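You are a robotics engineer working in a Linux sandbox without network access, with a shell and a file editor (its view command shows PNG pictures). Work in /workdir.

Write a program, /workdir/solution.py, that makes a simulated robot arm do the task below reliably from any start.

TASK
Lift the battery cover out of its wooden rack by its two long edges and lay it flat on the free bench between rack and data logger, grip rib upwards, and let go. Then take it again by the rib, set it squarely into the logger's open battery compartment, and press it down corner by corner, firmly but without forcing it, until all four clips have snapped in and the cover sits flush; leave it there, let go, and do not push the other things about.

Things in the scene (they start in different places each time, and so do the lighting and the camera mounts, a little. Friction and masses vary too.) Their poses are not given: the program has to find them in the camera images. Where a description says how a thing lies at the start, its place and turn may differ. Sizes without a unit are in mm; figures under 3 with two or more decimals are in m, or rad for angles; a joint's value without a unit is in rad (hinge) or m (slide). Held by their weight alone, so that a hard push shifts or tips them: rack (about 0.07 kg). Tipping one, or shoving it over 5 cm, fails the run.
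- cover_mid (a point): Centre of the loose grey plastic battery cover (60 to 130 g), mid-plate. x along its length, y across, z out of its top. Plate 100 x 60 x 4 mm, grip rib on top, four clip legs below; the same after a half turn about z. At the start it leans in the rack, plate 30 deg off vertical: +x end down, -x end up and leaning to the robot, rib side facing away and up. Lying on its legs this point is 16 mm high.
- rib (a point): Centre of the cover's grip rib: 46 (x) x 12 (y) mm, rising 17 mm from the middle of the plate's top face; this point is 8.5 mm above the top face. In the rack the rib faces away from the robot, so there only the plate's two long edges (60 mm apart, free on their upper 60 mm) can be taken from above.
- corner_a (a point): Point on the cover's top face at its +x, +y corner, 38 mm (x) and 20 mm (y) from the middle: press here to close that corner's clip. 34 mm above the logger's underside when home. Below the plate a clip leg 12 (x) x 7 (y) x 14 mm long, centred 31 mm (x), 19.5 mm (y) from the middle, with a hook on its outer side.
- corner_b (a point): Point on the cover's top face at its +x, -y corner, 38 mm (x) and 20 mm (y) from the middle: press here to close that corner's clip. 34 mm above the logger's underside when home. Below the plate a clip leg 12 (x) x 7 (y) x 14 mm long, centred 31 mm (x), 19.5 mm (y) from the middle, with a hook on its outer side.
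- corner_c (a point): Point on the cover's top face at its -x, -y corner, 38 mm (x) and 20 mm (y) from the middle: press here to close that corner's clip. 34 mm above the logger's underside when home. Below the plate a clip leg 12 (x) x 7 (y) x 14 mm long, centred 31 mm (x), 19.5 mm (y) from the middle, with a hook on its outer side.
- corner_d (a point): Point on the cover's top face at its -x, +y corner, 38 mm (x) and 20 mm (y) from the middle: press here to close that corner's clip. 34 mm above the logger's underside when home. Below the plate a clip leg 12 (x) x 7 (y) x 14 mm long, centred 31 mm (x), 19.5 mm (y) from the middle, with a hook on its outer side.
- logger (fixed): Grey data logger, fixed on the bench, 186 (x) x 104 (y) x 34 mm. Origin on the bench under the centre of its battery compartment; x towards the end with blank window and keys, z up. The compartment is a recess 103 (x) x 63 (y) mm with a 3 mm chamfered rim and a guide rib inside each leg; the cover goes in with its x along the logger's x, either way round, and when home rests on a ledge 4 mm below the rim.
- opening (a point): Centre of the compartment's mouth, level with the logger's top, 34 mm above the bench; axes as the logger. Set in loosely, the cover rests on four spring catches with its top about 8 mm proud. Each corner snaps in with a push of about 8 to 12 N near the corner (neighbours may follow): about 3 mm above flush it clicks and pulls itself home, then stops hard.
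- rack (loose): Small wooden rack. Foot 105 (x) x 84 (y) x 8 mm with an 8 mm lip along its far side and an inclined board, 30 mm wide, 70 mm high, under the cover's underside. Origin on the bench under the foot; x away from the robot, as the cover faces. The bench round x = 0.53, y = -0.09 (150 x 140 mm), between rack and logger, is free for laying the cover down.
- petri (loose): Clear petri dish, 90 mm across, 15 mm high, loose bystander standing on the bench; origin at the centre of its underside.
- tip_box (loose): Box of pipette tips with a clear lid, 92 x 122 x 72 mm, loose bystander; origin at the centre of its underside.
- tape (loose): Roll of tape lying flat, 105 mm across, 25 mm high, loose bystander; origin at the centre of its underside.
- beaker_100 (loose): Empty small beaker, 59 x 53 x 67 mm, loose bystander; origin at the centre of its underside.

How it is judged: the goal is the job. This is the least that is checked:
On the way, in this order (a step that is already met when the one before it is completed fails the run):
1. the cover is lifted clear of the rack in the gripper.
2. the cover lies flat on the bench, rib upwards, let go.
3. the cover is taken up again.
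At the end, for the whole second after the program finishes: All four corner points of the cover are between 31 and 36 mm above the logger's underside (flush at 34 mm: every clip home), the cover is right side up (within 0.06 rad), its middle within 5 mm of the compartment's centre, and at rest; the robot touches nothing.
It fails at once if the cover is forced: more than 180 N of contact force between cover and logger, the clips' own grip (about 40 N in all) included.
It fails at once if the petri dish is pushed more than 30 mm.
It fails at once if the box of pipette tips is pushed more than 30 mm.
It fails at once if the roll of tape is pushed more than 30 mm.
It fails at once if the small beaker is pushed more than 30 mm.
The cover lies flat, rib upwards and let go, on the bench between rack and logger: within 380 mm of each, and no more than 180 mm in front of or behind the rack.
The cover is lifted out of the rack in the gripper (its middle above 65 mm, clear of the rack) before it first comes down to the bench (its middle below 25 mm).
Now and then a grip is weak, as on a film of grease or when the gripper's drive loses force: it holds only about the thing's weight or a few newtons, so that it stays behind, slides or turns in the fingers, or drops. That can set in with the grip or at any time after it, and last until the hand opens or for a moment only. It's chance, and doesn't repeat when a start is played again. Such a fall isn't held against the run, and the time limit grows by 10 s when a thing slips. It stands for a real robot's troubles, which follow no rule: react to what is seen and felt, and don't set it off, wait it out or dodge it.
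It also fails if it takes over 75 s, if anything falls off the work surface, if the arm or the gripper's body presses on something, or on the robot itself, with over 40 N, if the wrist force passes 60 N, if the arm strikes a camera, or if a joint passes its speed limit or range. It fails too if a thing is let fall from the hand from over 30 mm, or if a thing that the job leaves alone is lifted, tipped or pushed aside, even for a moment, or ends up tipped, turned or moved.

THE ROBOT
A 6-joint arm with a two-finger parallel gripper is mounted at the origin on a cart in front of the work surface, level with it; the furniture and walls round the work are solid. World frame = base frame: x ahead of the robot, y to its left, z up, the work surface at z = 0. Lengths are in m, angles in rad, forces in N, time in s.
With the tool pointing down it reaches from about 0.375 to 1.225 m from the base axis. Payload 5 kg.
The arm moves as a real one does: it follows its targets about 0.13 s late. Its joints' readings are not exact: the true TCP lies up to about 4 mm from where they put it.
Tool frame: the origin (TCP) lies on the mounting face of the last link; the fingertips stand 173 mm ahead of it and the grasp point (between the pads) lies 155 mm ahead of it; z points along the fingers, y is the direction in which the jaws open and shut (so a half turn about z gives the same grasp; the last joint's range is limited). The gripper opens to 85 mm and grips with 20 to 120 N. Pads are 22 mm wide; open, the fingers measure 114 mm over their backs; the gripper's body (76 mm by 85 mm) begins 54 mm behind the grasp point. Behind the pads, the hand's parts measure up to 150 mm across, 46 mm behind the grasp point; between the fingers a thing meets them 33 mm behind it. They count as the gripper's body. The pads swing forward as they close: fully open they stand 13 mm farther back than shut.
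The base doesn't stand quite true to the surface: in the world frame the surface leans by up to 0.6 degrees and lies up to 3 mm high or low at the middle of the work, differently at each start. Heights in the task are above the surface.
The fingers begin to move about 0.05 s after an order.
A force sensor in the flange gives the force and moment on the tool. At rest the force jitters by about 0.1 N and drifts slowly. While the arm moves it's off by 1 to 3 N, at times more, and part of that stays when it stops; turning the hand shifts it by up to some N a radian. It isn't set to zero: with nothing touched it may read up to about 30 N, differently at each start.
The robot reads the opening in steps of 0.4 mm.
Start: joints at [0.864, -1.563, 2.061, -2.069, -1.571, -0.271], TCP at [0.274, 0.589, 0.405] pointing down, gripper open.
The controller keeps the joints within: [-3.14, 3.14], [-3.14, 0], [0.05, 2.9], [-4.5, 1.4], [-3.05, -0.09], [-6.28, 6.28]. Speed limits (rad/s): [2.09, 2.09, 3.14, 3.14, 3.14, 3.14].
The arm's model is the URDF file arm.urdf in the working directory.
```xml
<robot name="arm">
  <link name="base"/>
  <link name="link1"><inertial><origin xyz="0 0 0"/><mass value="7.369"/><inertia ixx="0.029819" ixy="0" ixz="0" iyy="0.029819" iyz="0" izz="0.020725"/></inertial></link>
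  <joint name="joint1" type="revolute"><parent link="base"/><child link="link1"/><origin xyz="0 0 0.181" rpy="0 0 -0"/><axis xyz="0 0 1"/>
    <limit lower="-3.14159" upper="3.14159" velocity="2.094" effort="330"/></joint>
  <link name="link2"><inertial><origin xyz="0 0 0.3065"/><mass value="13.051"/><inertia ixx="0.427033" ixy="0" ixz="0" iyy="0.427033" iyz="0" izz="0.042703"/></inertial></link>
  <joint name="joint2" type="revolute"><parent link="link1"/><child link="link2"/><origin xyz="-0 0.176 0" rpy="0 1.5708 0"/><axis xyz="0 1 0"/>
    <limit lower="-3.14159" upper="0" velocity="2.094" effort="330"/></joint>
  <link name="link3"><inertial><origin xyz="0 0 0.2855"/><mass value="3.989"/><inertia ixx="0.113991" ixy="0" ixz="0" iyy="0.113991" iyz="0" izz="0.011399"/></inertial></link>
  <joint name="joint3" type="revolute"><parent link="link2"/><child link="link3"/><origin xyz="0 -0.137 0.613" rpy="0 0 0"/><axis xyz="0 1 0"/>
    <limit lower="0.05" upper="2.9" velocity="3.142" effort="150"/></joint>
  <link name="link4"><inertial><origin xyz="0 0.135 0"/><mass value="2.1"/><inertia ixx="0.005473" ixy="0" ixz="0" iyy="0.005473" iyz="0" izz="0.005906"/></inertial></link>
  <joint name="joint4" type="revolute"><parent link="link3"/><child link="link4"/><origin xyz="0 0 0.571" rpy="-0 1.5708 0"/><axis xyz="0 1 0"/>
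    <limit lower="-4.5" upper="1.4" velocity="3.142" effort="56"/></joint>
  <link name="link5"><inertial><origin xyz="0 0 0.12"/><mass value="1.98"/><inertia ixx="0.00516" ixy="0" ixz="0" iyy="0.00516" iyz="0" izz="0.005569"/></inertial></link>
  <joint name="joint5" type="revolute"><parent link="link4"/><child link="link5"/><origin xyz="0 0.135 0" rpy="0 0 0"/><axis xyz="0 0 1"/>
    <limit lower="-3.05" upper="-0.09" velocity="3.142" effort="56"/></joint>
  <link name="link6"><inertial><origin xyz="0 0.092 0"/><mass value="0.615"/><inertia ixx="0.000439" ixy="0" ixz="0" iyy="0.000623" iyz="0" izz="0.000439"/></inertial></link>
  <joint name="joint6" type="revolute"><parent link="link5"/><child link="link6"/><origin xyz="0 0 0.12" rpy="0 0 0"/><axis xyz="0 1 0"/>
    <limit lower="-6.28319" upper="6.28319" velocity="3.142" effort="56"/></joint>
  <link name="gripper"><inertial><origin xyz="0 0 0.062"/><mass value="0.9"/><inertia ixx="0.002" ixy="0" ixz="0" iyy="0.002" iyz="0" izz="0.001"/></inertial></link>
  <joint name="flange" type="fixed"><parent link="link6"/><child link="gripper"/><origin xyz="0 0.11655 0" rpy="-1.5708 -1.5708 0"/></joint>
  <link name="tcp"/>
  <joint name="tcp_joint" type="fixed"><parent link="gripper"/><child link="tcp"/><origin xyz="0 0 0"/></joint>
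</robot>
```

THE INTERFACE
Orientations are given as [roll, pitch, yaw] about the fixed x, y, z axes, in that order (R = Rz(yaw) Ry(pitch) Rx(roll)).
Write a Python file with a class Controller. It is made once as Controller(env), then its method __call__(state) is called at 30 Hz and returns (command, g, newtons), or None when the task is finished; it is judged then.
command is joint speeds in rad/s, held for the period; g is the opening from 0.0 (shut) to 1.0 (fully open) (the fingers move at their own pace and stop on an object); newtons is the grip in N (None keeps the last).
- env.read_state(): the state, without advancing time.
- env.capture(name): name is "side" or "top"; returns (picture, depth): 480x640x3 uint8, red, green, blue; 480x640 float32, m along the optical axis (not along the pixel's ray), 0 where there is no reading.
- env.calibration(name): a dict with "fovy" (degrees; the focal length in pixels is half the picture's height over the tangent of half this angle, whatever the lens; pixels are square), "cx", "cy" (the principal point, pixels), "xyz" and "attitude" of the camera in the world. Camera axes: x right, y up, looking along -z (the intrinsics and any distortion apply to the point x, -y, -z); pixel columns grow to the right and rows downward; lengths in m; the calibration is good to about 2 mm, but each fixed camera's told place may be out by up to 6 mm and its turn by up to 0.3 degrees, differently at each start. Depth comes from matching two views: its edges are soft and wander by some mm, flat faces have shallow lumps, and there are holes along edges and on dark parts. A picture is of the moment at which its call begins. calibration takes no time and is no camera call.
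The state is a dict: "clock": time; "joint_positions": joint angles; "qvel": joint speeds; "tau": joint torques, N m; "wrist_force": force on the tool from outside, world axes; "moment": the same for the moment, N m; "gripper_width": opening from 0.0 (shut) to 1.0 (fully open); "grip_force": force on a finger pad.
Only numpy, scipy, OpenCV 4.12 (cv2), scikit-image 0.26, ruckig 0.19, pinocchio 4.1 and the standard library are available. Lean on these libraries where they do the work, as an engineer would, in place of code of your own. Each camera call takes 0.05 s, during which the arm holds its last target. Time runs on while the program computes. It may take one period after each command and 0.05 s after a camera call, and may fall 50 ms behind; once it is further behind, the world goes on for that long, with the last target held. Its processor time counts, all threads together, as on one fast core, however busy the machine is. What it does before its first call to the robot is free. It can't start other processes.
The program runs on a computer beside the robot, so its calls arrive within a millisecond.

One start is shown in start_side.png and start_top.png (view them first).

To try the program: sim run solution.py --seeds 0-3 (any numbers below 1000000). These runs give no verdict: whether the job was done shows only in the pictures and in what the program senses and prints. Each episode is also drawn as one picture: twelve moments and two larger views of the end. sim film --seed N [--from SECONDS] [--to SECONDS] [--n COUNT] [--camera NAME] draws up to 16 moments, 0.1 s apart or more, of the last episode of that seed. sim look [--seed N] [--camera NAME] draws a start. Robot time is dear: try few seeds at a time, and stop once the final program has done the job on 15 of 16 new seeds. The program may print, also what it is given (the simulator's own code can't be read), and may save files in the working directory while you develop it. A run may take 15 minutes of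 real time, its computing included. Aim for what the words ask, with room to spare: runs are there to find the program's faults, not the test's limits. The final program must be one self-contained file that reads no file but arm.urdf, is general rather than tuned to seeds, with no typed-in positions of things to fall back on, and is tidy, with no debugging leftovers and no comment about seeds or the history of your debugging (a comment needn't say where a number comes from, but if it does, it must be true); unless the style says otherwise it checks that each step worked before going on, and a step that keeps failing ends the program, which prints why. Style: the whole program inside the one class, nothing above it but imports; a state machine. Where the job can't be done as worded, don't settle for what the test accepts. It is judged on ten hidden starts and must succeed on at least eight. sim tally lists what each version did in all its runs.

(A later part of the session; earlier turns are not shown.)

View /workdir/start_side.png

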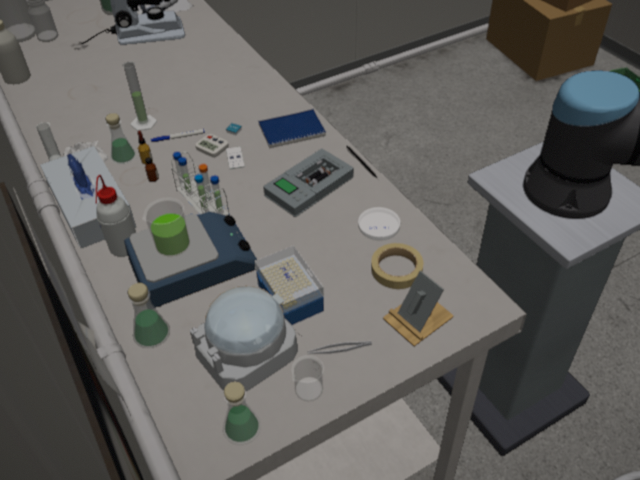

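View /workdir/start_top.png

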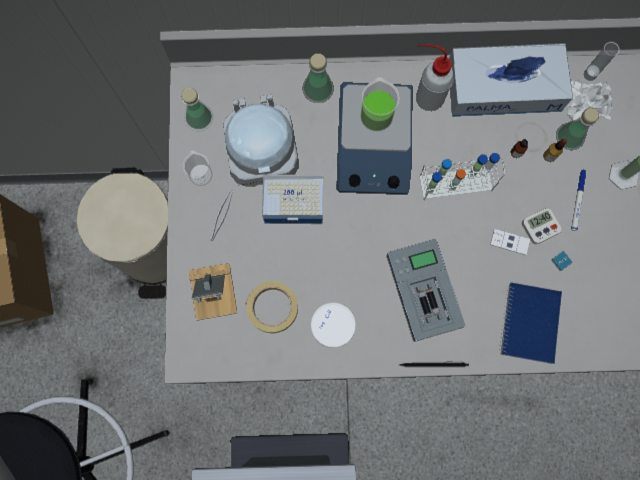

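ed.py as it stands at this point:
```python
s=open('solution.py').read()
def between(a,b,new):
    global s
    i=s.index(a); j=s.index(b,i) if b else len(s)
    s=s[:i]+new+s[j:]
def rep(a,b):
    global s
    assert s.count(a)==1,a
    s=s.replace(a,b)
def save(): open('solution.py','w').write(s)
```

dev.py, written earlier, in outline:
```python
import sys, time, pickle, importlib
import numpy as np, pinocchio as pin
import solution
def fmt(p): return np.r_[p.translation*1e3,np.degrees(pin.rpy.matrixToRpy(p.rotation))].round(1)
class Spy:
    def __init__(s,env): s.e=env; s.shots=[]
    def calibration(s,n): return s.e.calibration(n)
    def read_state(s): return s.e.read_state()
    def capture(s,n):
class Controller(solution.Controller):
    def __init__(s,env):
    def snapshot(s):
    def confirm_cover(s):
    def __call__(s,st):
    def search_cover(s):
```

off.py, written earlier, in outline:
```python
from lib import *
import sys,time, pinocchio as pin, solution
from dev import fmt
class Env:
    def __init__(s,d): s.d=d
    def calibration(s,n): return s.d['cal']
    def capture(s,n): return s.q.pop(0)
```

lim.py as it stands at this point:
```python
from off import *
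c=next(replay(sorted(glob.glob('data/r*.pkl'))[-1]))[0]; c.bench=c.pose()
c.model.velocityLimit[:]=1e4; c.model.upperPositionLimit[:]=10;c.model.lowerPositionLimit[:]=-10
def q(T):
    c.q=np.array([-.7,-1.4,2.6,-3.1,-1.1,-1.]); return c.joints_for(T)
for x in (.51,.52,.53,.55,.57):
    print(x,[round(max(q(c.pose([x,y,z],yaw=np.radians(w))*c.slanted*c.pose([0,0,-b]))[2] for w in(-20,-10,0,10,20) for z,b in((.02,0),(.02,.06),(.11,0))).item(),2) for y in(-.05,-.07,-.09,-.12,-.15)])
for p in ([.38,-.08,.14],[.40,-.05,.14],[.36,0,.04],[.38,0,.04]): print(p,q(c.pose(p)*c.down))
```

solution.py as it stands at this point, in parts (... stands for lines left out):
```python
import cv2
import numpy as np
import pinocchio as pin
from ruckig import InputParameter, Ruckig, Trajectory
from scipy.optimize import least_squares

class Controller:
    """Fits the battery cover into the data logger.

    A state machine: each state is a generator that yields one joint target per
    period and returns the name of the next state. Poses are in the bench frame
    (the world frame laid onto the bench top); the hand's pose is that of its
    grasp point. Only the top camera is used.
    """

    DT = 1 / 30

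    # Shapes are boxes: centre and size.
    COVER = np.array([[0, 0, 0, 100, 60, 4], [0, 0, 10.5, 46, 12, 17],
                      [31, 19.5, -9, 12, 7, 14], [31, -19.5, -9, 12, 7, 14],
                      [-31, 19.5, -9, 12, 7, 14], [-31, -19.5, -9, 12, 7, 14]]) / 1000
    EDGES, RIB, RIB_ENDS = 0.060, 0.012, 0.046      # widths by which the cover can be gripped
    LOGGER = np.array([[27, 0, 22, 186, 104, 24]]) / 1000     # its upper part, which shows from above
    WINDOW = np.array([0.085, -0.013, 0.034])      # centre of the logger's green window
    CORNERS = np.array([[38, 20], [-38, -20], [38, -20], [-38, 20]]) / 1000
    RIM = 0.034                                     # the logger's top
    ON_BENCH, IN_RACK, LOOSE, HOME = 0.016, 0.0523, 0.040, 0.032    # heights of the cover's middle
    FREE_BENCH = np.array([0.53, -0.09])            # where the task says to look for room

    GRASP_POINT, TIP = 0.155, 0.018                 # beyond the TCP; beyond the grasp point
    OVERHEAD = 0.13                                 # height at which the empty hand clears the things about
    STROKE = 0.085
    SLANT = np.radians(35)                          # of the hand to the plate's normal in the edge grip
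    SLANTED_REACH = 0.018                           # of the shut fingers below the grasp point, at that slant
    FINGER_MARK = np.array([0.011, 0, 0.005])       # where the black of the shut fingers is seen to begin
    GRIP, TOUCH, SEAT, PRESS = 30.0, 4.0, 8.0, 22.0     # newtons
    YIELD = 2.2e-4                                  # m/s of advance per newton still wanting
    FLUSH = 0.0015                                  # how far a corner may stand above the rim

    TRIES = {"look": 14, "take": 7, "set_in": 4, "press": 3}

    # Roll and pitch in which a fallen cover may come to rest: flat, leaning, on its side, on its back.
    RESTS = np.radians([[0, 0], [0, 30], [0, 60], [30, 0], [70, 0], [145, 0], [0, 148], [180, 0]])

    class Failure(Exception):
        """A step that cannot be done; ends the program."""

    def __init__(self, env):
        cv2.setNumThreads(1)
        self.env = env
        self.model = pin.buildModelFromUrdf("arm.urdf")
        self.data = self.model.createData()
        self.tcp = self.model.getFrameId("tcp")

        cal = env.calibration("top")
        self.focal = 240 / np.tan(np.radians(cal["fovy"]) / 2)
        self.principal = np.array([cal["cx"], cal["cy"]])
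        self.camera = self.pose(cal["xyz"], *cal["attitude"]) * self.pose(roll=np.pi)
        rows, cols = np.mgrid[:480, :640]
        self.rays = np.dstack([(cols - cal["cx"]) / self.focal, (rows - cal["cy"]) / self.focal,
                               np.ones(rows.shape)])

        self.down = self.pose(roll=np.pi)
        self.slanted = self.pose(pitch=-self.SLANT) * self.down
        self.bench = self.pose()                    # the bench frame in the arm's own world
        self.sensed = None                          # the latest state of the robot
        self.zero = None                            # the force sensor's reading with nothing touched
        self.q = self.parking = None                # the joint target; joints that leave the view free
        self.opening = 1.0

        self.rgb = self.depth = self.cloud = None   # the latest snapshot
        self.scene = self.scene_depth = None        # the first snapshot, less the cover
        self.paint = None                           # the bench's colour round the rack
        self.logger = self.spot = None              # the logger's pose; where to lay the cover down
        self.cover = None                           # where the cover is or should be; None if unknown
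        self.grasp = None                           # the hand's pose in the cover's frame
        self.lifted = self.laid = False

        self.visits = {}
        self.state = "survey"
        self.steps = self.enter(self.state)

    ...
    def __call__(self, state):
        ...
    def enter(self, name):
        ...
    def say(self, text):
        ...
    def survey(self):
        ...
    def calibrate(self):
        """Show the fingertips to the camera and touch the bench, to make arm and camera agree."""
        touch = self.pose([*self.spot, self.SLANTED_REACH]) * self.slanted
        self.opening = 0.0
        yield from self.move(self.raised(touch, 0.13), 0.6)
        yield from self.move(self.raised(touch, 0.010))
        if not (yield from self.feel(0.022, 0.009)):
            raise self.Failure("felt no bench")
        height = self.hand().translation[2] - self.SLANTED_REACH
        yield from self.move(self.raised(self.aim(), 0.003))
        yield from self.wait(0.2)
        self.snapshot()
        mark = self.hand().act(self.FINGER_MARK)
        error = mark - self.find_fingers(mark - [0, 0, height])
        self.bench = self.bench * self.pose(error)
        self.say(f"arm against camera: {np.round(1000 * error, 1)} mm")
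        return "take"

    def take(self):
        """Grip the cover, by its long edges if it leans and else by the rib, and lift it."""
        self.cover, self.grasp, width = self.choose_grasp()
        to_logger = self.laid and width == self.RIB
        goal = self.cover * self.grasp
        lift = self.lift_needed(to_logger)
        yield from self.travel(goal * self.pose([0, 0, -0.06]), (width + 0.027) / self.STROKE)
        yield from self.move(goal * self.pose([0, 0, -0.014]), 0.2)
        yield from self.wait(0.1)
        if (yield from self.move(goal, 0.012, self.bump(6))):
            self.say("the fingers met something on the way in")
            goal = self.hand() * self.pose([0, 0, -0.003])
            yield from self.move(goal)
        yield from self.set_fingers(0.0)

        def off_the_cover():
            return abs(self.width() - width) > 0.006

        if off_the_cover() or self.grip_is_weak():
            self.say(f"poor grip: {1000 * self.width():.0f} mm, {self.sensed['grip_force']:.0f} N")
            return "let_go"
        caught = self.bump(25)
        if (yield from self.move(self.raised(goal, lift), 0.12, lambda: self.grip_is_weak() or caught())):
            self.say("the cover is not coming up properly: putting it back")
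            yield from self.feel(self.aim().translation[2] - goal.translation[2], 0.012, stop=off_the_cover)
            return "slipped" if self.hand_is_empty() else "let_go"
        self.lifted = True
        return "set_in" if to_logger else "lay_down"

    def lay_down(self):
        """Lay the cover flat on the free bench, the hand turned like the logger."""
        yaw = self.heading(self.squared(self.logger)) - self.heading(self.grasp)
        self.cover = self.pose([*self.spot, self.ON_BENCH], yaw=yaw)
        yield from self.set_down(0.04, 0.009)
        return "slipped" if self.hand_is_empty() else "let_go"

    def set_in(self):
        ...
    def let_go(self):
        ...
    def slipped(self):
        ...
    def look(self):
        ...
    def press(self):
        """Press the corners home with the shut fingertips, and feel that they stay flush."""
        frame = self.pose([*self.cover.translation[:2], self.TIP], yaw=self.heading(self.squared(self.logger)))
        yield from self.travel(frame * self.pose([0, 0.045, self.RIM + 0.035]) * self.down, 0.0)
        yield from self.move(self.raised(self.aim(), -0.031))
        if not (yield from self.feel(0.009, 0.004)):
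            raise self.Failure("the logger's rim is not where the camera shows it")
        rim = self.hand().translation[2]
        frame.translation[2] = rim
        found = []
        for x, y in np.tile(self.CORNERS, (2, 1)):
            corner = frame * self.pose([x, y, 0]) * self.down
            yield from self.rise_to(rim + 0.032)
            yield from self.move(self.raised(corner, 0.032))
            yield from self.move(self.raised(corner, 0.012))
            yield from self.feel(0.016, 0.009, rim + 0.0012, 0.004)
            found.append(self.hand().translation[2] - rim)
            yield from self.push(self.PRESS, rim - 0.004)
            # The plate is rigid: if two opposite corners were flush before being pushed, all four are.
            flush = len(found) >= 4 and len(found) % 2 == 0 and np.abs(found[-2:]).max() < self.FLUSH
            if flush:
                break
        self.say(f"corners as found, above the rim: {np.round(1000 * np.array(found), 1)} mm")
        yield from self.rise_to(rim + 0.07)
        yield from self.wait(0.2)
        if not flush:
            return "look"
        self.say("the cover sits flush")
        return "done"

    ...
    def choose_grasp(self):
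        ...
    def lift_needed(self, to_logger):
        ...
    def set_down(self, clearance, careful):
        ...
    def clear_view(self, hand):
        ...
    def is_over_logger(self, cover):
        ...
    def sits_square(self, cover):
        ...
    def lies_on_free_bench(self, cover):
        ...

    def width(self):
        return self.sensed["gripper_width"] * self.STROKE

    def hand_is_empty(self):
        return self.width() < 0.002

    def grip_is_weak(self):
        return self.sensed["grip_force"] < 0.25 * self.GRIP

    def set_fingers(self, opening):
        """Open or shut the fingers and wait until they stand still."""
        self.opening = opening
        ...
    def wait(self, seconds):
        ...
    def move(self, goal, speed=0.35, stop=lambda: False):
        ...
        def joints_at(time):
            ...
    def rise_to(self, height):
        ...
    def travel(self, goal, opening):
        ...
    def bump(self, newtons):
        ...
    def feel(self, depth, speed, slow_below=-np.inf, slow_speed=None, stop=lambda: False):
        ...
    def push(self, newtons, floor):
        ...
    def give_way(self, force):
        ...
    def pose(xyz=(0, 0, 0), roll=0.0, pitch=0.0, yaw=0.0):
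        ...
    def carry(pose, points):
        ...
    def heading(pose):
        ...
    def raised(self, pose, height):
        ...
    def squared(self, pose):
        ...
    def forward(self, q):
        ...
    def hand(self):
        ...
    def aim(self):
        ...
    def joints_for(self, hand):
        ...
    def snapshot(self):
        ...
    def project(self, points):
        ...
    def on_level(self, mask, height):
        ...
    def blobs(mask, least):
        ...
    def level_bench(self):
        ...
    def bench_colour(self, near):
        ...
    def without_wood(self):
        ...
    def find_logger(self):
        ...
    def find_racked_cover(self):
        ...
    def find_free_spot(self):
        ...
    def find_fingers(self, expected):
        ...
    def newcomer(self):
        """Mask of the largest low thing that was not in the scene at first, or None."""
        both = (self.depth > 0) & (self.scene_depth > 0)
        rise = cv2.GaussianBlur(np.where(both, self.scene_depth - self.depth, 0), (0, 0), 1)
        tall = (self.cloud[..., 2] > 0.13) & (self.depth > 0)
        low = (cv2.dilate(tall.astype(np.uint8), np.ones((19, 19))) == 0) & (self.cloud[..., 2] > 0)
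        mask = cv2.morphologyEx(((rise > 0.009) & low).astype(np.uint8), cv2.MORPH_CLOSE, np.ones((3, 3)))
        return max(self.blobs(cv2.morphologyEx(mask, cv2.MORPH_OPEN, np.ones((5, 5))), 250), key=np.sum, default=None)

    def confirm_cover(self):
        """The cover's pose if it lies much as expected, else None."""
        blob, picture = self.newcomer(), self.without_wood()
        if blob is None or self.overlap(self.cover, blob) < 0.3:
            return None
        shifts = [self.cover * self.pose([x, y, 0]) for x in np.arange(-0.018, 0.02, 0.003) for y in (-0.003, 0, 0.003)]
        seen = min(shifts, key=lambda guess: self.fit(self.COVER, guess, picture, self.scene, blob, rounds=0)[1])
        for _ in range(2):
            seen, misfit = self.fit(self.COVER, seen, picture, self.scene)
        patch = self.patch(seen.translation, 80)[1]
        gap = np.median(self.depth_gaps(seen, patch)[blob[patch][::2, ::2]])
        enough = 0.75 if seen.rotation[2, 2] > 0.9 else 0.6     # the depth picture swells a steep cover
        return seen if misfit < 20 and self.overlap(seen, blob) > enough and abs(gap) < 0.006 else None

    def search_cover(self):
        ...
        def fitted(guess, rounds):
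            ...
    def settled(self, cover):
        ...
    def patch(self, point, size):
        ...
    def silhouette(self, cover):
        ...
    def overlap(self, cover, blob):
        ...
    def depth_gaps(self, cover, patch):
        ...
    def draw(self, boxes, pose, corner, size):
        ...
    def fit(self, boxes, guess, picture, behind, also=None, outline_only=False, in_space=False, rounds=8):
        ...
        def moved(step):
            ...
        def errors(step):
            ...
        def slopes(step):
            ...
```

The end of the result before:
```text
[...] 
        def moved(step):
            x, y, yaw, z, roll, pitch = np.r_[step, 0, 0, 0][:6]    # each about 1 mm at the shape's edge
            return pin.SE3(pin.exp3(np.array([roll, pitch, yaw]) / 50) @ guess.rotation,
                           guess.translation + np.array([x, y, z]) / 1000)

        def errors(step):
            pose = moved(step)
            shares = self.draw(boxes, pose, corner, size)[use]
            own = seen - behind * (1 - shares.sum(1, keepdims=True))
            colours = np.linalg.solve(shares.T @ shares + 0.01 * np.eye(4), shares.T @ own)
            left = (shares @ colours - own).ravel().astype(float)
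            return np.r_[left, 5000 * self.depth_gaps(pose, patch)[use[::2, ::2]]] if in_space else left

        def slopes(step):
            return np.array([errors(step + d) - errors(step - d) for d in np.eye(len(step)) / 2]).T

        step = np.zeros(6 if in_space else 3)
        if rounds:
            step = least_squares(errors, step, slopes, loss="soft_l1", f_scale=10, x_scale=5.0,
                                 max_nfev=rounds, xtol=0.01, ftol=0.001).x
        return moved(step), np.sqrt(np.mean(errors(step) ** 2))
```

```bash
cd /workdir; cat > edit7.py <<'E'
from ed import *
import ed
rep('''    grasp point. Only the top camera is used.
''','''    grasp point. Only the top camera is used.

    When all goes well the states follow each other like this:

        survey, calibrate,
        grip (edges), lift, lay_down, let_go, look,
        grip (rib), lift, set_in, let_go, look,
        press, done

    Every mishap leads to `look`, which goes on from wherever the cover is found.
''')
between('    def take(self)','    def lay_down','''    def grip(self):
        """Grip the cover, by its long edges if it leans and else by the rib."""
        self.cover, self.grasp, self.span = self.choose_grasp()
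        goal = self.cover * self.grasp
        yield from self.travel(goal * self.pose([0, 0, -0.06]), (self.span + 0.027) / self.STROKE)
        yield from self.move(goal * self.pose([0, 0, -0.014]), 0.2)
        yield from self.wait(0.1)
        if (yield from self.move(goal, 0.012, self.bump(8))):
            self.say("the fingers met something on the way in")
            yield from self.move(self.hand() * self.pose([0, 0, -0.003]))
        yield from self.set_fingers(0.0)
        if self.grip_is_off() or self.grip_is_weak():
            self.say(f"poor grip: {1000 * self.width():.0f} mm, {self.sensed['grip_force']:.0f} N")
            return "let_go"
        return "lift"

    def lift(self):
        """Lift the cover straight up; put it back if the grip gives or the cover is caught."""
        to_logger = self.laid and self.span == self.RIB
        start, caught = self.aim(), self.bump(25)
        top = self.raised(start, self.lift_needed(to_logger))
        if (yield from self.move(top, 0.12, lambda: self.grip_is_weak() or caught())):
            self.say(f"putting the cover back: {'the grip is giving' if self.grip_is_weak() else 'it is caught'}")
            yield from self.feel(self.aim().translation[2] - start.translation[2], 0.012, stop=self.grip_is_off)
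            return "slipped" if self.hand_is_empty() else "let_go"
        self.lifted = True
        return "set_in" if to_logger else "lay_down"

''')
ed.s=ed.s.replace('"take"','"grip"')
rep('''    def grip_is_weak(self):''','''    def grip_is_off(self):
        return abs(self.width() - self.span) > 0.006

    def grip_is_weak(self):''')
rep("        self.grasp = None                           # the hand's pose in the cover's frame","        self.grasp = self.span = None               # the hand's pose in the cover's frame; the width gripped")
between("    # Shapes are boxes","    class Failure",'''    # The cover. Shapes are lists of boxes: centre and size.
    COVER = np.array([[0, 0, 0, 100, 60, 4], [0, 0, 10.5, 46, 12, 17],
                      [31, 19.5, -9, 12, 7, 14], [31, -19.5, -9, 12, 7, 14],
                      [-31, 19.5, -9, 12, 7, 14], [-31, -19.5, -9, 12, 7, 14]]) / 1000
    CORNERS = np.array([[38, 20], [-38, -20], [38, -20], [-38, 20]]) / 1000     # in opposite pairs
    EDGES, RIB, RIB_ENDS = 0.060, 0.012, 0.046          # widths by which it can be gripped
    ON_BENCH, IN_RACK, LOOSE = 0.016, 0.0523, 0.040     # heights of its middle
    # Roll and pitch in which it may come to rest after a fall: flat, leaning, on its side, on its back.
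    RESTS = np.radians([[0, 0], [0, 30], [0, 60], [30, 0], [70, 0], [145, 0], [0, 148], [180, 0]])

    # The logger, in its own frame, and the bench.
    LOGGER = np.array([[27, 0, 22, 186, 104, 24]]) / 1000   # the upper part of its body
    WINDOW = np.array([0.085, -0.013, 0.034])           # centre of its green window
    RIM = 0.034                                         # height of its top
    FLUSH = 0.0015                                      # how far a corner may be off the rim's level
    FREE_BENCH = np.array([0.53, -0.09])                # where the task says to look for room

    # The hand.
    GRASP_POINT, TIP = 0.155, 0.018                     # beyond the TCP; beyond the grasp point
    STROKE = 0.085
    OVERHEAD = 0.13                                     # height at which it clears the things about
    SLANT = np.radians(35)                              # to the plate's normal in the edge grip
    SLANTED_REACH = 0.018                               # of the shut fingers below the grasp point at that slant
    FINGER_MARK = np.array([0.011, 0, 0.005])           # where the black of the shut fingers is seen to begin
    GRIP, TOUCH, SEAT, PRESS = 30.0, 4.0, 8.0, 22.0     # newtons
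    YIELD = 2.2e-4                                      # m/s of advance per newton still wanting

    TRIES = {"grip": 7, "set_in": 4, "press": 3}        # how often a state may be entered

''')
rep('''        shifts = [self.cover * self.pose([x, y, 0]) for x in np.arange(-0.018, 0.02, 0.003) for y in (-0.003, 0, 0.003)]''','''        shifts = [self.cover * self.pose([x / 1000, y / 1000, 0]) for x in range(-18, 19, 3) for y in (-3, 0, 3)]''')
rep('''        return max(self.blobs(cv2.morphologyEx(mask, cv2.MORPH_OPEN, np.ones((5, 5))), 250), key=np.sum, default=None)''','''        mask = cv2.morphologyEx(mask, cv2.MORPH_OPEN, np.ones((5, 5)))
        return max(self.blobs(mask, 250), key=np.sum, default=None)''')
rep('''        frame = self.pose([*self.cover.translation[:2], self.TIP], yaw=self.heading(self.squared(self.logger)))
        yield from self.travel(frame * self.pose([0, 0.045, self.RIM + 0.035]) * self.down, 0.0)
''','''        frame = self.pose([*self.cover.translation[:2], 0], yaw=self.heading(self.squared(self.logger)))
        # A touch on the rim beside the cover gives the hand's height for "flush".
        yield from self.travel(frame * self.pose([0, 0.045, self.RIM + self.TIP + 0.035]) * self.down, 0.0)
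''')
rep('''        frame.translation[2] = rim
''','')
rep("self.pose([x, y, 0]) * self.down\n","self.pose([x, y, rim]) * self.down\n")
rep("""place_holder""" if False else '''"""Touch the free''' if False else '''        height = self.hand().translation[2] - self.SLANTED_REACH''','''        height = self.hand().translation[2] - self.SLANTED_REACH''')
save()
E
python3 edit7.py; awk 'length>120' solution.py; cat > surv.py <<'E'
import sys
sys.path.insert(0,'/workdir')
import numpy as np, cv2, dev
from dev import fmt
class Controller(dev.Controller):
    def fit(s,*a,**k):
        r=super().fit(*a,**k); s.ms=getattr(s,'ms',[])+[round(float(r[1]),1)]; return r
    def survey(s):
        yield from super().survey()
        px=lambda p: s.rgb[tuple(np.round(s.project(p)).astype(int)[::-1])].round()
        print('L',fmt(s.logger)[[0,1,5]],'C',fmt(s.cover)[[0,1,5]],'spot',s.spot*1e3,s.ms,'win',px(s.logger.act(s.WINDOW)),'top',px(s.logger.act(np.array([0,.044,.034]))),'wood',px(s.cover.translation*[1,1,0]+[-.04,-.025,.008]),'bench',s.paint.round())
        return 'done'
E
sim run surv.py --seeds 100-123 | grep "L \[\|giving\|Error\|stopped"
```

```text
    L [ 479.5 -369.3   -3.6] C [517.5  45.1  -7.3] spot [542. -90.] [31.4, 29.4, 5.0, 5.1, 15.1] win [ 92. 154. 110.] top [123. 134. 143.] wood [175. 151. 114.] bench [168. 172. 175.]
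    L [ 452.6 -314.8   16.4] C [484.4 141.8   5. ] spot [554. -66.] [31.3, 32.9, 6.3, 6.0, 14.9] win [ 84. 152. 106.] top [117. 127. 136.] wood [175. 145. 104.] bench [164. 166. 168.]
    L [ 536.2 -382.8   -5.3] C [513.4  56.1  -5.9] spot [554. -78.] [29.7, 34.0, 5.9, 5.9, 14.9] win [ 63. 107.  77.] top [121. 135. 137.] wood [195. 166. 123.] bench [185. 188. 190.]
    L [ 531.8 -368.5    6. ] C [534.   36.7 -13.3] spot [ 542. -142.] [29.0, 31.8, 5.3, 5.5, 12.3] win [ 62. 127.  84.] top [113. 119. 125.] wood [176. 146. 101.] bench [158. 159. 158.]
    L [ 444.2 -263.5  -13.6] C [518.9 104.3   0. ] spot [542. -50.] [25.1, 25.5, 8.2, 8.7, 14.0] win [ 88. 153. 112.] top [128. 142. 146.] wood [184. 159. 110.] bench [178. 181. 179.]
    L [ 500.4 -278.4    5.3] C [537.2 111.4   4.6] spot [550. -58.] [46.0, 45.4, 5.7, 5.7, 14.7] win [ 99. 165. 122.] top [118. 130. 139.] wood [199. 156. 116.] bench [171. 172. 174.]
    L [ 495.8 -397.    -4.5] C [502.4  65.6 -10.3] spot [530. -90.] [27.0, 26.1, 8.0, 7.7, 9.9] win [ 57. 121.  77.] top [124. 136. 146.] wood [175. 140. 102.] bench [163. 166. 168.]
    L [ 471.5 -363.6   -2.4] C [538.2   9.8   2. ] spot [ 550. -126.] [33.0, 31.2, 5.8, 5.8, 13.5] win [ 66. 133.  89.] top [121. 133. 141.] wood [189. 153. 110.] bench [169. 171. 171.]
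    L [ 473.5 -367.4   14.9] C [532.5  81.2  -4.6] spot [522. -50.] [36.2, 37.9, 5.6, 5.6, 13.5] win [ 49. 101.  66.] top [107. 119. 129.] wood [195. 167. 115.] bench [158. 164. 164.]
    L [ 444.9 -371.     4.5] C [512.1  22.6  -6.6] spot [ 522. -110.] [26.0, 26.1, 9.9, 9.3, 12.5] win [ 69. 139.  93.] top [102. 112. 122.] wood [179. 146. 105.] bench [155. 156. 158.]
    L [ 484.9 -278.8   -1.5] C [509.9 143.7   5.7] spot [ 522. -126.] [41.7, 40.8, 5.4, 5.4, 15.4] win [42. 95. 59.] top [110. 117. 116.] wood [166. 134.  95.] bench [155. 156. 150.]
    L [ 530.8 -386.7    5.4] C [516.7  58.2   1.1] spot [542. -90.] [24.4, 25.2, 5.1, 5.1, 9.3] win [41. 84. 50.] top [ 89. 100. 101.] wood [156. 129.  88.] bench [142. 146. 139.]
    L [ 493.5 -277.7   11.1] C [515.3 138.7 -12.6] spot [538. -90.] [38.7, 39.6, 4.5, 4.5, 9.3] win [ 52. 112.  71.] top [ 97. 107. 113.] wood [165. 130.  95.] bench [151. 151. 155.]
    L [ 524.8 -329.7  -14.8] C [522.   92.6   8.5] spot [530. -90.] [32.9, 32.6, 4.4, 4.4, 14.3] win [ 81. 138. 102.] top [109. 117. 123.] wood [151. 127.  93.] bench [157. 156. 156.]
    L [ 468.4 -307.     7. ] C [541.4  55.5  -0. ] spot [530. -90.] [44.1, 45.9, 5.1, 5.1, 11.9] win [ 74. 142.  96.] top [108. 120. 128.] wood [189. 158. 112.] bench [161. 165. 167.]
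    L [ 481.2 -367.9   -4.9] C [495.7  90.5  11.1] spot [530. -90.] [32.3, 33.3, 5.2, 5.2, 16.5] win [ 63. 122.  81.] top [ 96. 106. 113.] wood [141. 117.  85.] bench [150. 150. 151.]
    L [ 515.3 -283.3   -1.4] C [509.9 131.9  -4.5] spot [ 530. -102.] [34.8, 35.6, 5.4, 5.4, 11.5] win [108. 173. 126.] top [114. 124. 131.] wood [172. 147. 111.] bench [163. 166. 167.]
    L [ 484.7 -298.1   -3. ] C [536.3  89.4  12.7] spot [542. -82.] [39.6, 39.1, 5.6, 5.6, 12.3] win [ 53. 113.  70.] top [118. 132. 136.] wood [171. 141.  99.] bench [173. 175. 172.]
    L [ 490.6 -316.   -13.9] C [511.6 158.9   3.8] spot [546. -74.] [33.1, 32.0, 4.4, 4.4, 20.2] win [ 68. 133.  89.] top [120. 129. 135.] wood [169. 141.  99.] bench [168. 170. 170.]
      0.0 s  giving up in 'survey': there is no room on the bench to lay the cover down
    L [ 471.3 -360.3   -1. ] C [491.4   5.7   4.3] spot [ 526. -118.] [37.4, 37.9, 6.1, 6.0, 13.6] win [ 87. 158. 112.] top [110. 114. 125.] wood [184. 152. 107.] bench [164. 165. 166.]
    L [ 465.3 -338.9    1.5] C [516.4  62.6  -8.9] spot [530. -90.] [27.7, 30.6, 5.0, 5.0, 11.2] win [ 60. 100.  72.] top [102. 111. 119.] wood [179. 150. 116.] bench [165. 169. 169.]
    L [ 498.4 -301.5    4.5] C [522.6  48.8  -7.9] spot [530. -90.] [37.7, 36.2, 4.5, 4.6, 12.2] win [ 86. 146. 104.] top [124. 136. 147.] wood [186. 153. 119.] bench [169. 171. 174.]
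    L [ 530.7 -393.9   -5.4] C [526.5  18.6   7.1] spot [ 538. -114.] [37.5, 39.9, 43.2, 43.5, 34.1, 33.4, 7.6, 7.6, 15.6] win [ 55. 121.  76.] top [127. 138. 144.] wood [203. 168. 117.] bench [180. 182. 179.]
```

```bash
cd /workdir; cat > v11.py <<'E'
from off import *
rows=[]
for f in sorted(glob.glob('data/r*.pkl'))[-24:]:
    c=next(replay(f))[0]
    step=.004
    grid = np.dstack(np.meshgrid(*2 * [np.arange(-0.16, 0.161, step)], indexing="ij"))
    pixels = c.project(np.dstack([grid + c.FREE_BENCH, np.zeros(grid.shape[:2])])).astype(np.float32)
    height = cv2.medianBlur(c.cloud[..., 2].astype(np.float32), 5)
    colour = c.bench_colour(c.pose([*c.FREE_BENCH, 0]))
    R=lambda a: cv2.remap(a,pixels,None,cv2.INTER_NEAREST)
    im=R(c.rgb)[...,::-1].astype(np.uint8).copy(); h=R(height); col=np.abs(R(c.rgb)-colour).max(2)>.2*colour.mean()
    im[h>.009]=(0,0,255); im[col&(h<=.009)]=(255,0,0)
    try: sp=c.find_free_spot(); i,j=np.round((sp-c.FREE_BENCH+.16)/step).astype(int); im[i-1:i+2,j-1:j+2]=(0,255,0)
    except Exception as e: print(f,e,len(rows))
    print('%.1f'%(h[30:55,28:48].max()*1e3),end=' ')
    rows.append(cv2.resize(im[::-1,::-1],None,fx=3.5,fy=3.5,interpolation=cv2.INTER_NEAREST))
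cv2.imwrite('v.png',np.vstack([np.hstack(rows[i:i+6]) for i in range(0,24,6)]))
E
python3 v11.py
```

View /workdir/v.png

```text
3.9 4.7 3.7 11.0 6.3 3.6 4.7 3.7 7.3 2.7 3.4 3.0 5.7 4.8 1.6 5.0 5.8 4.5 3.6 data/r1799216284721206570.pkl there is no room on the bench to lay the cover down 19
71.9 2.1 4.1 4.6 5.2
```

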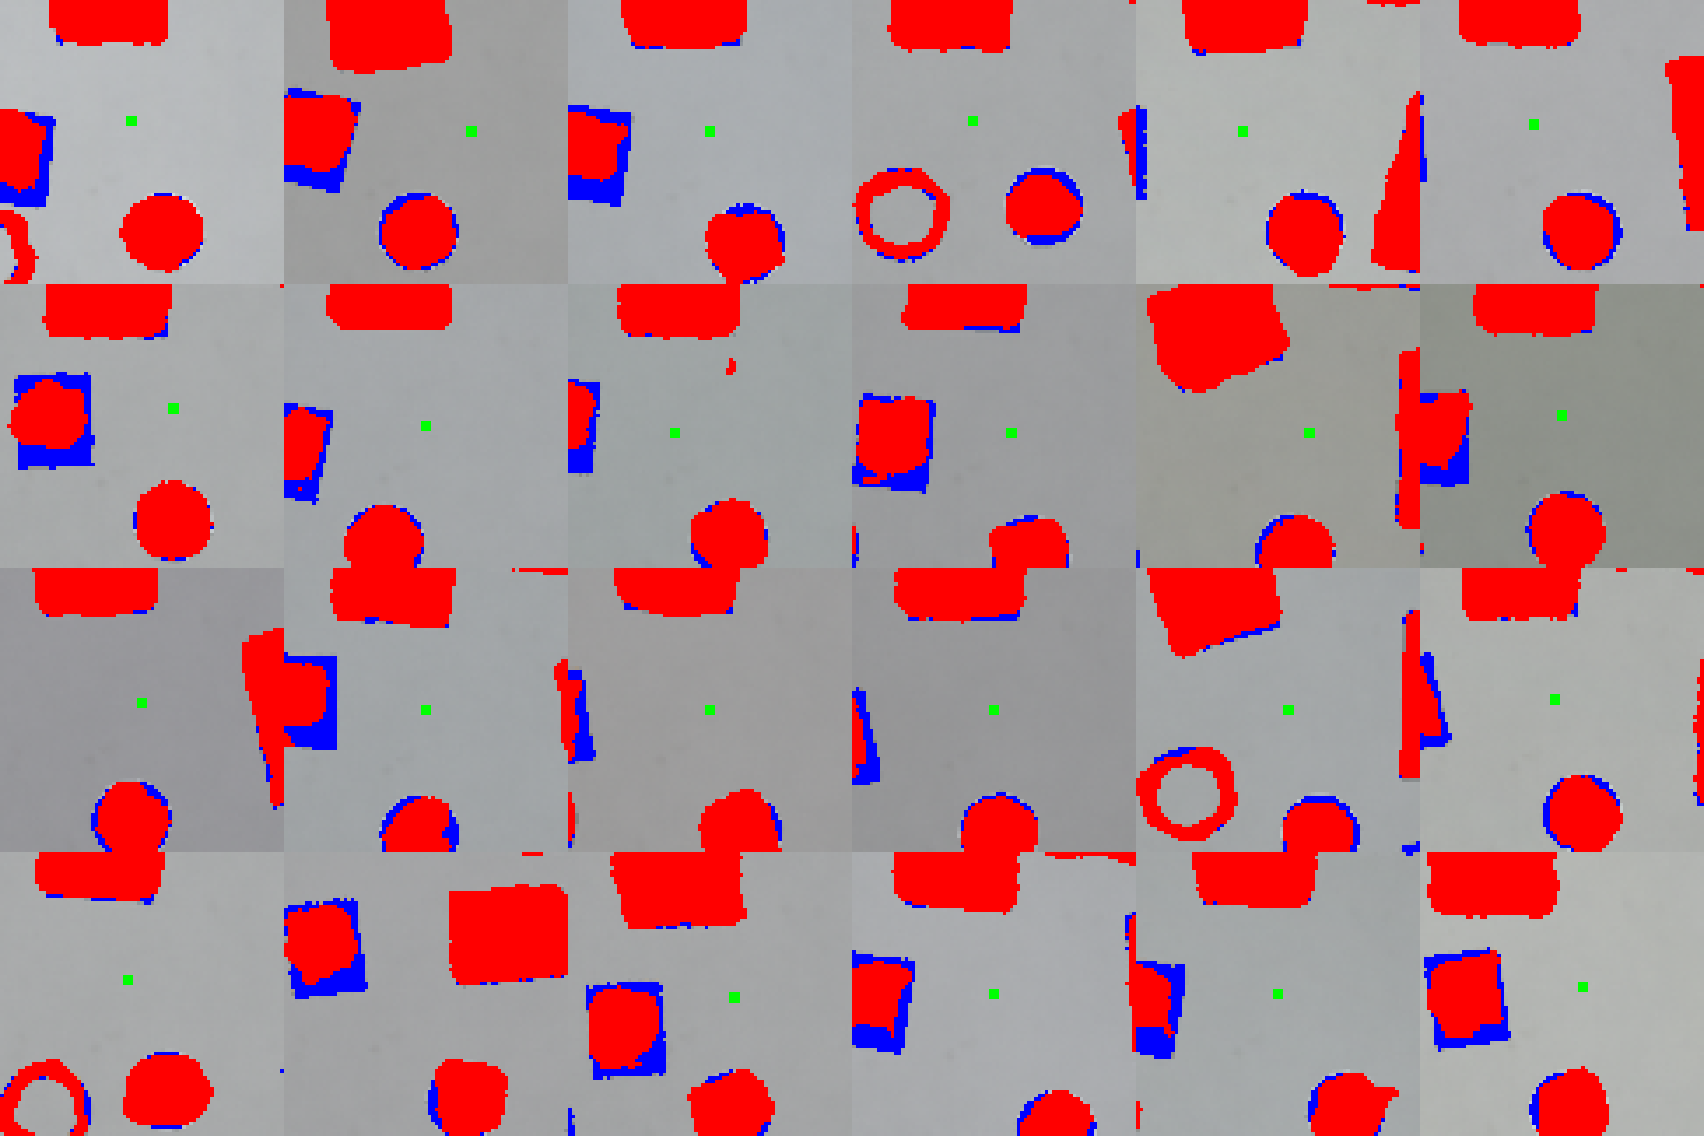

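```bash
cd /workdir; sim look --seed 119 --camera top; cat > v12.py <<'E'
from off import *
c=next(replay('data/r1799216284721206570.pkl'))[0]
print(fmt(c.cover),fmt(c.logger))
X,Y=np.meshgrid(np.arange(.78,.30,-.0006),np.arange(.25,-.50,-.0006),indexing='ij')
a=cv2.remap(c.rgb,c.project(np.dstack([X,Y,X*0])).astype(np.float32),None,cv2.INTER_CUBIC).clip(0,255).astype(np.uint8)[...,::-1].copy()
p=lambda x,y:(int((.25-y)/.0006),int((.78-x)/.0006))
cv2.rectangle(a,p(.605,-.02),p(.455,-.16),(0,0,255),1)
for x in np.arange(.35,.76,.05): cv2.putText(a,'%.2f'%x,p(x,.25),0,.5,(0,0,255))
for y in np.arange(-.45,.21,.05): cv2.putText(a,'|%.2f'%y,p(.31,y),0,.5,(0,0,255))
cv2.imwrite('v.png',a)
E
python3 v12.py
```

View /workdir/v.png

```text
picture: /workdir/pics/look_1.png
[584.2  25.3  52.3   0.   60.    7.8] [ 532.1 -374.1   -0.     0.    -0.     2.4]
```

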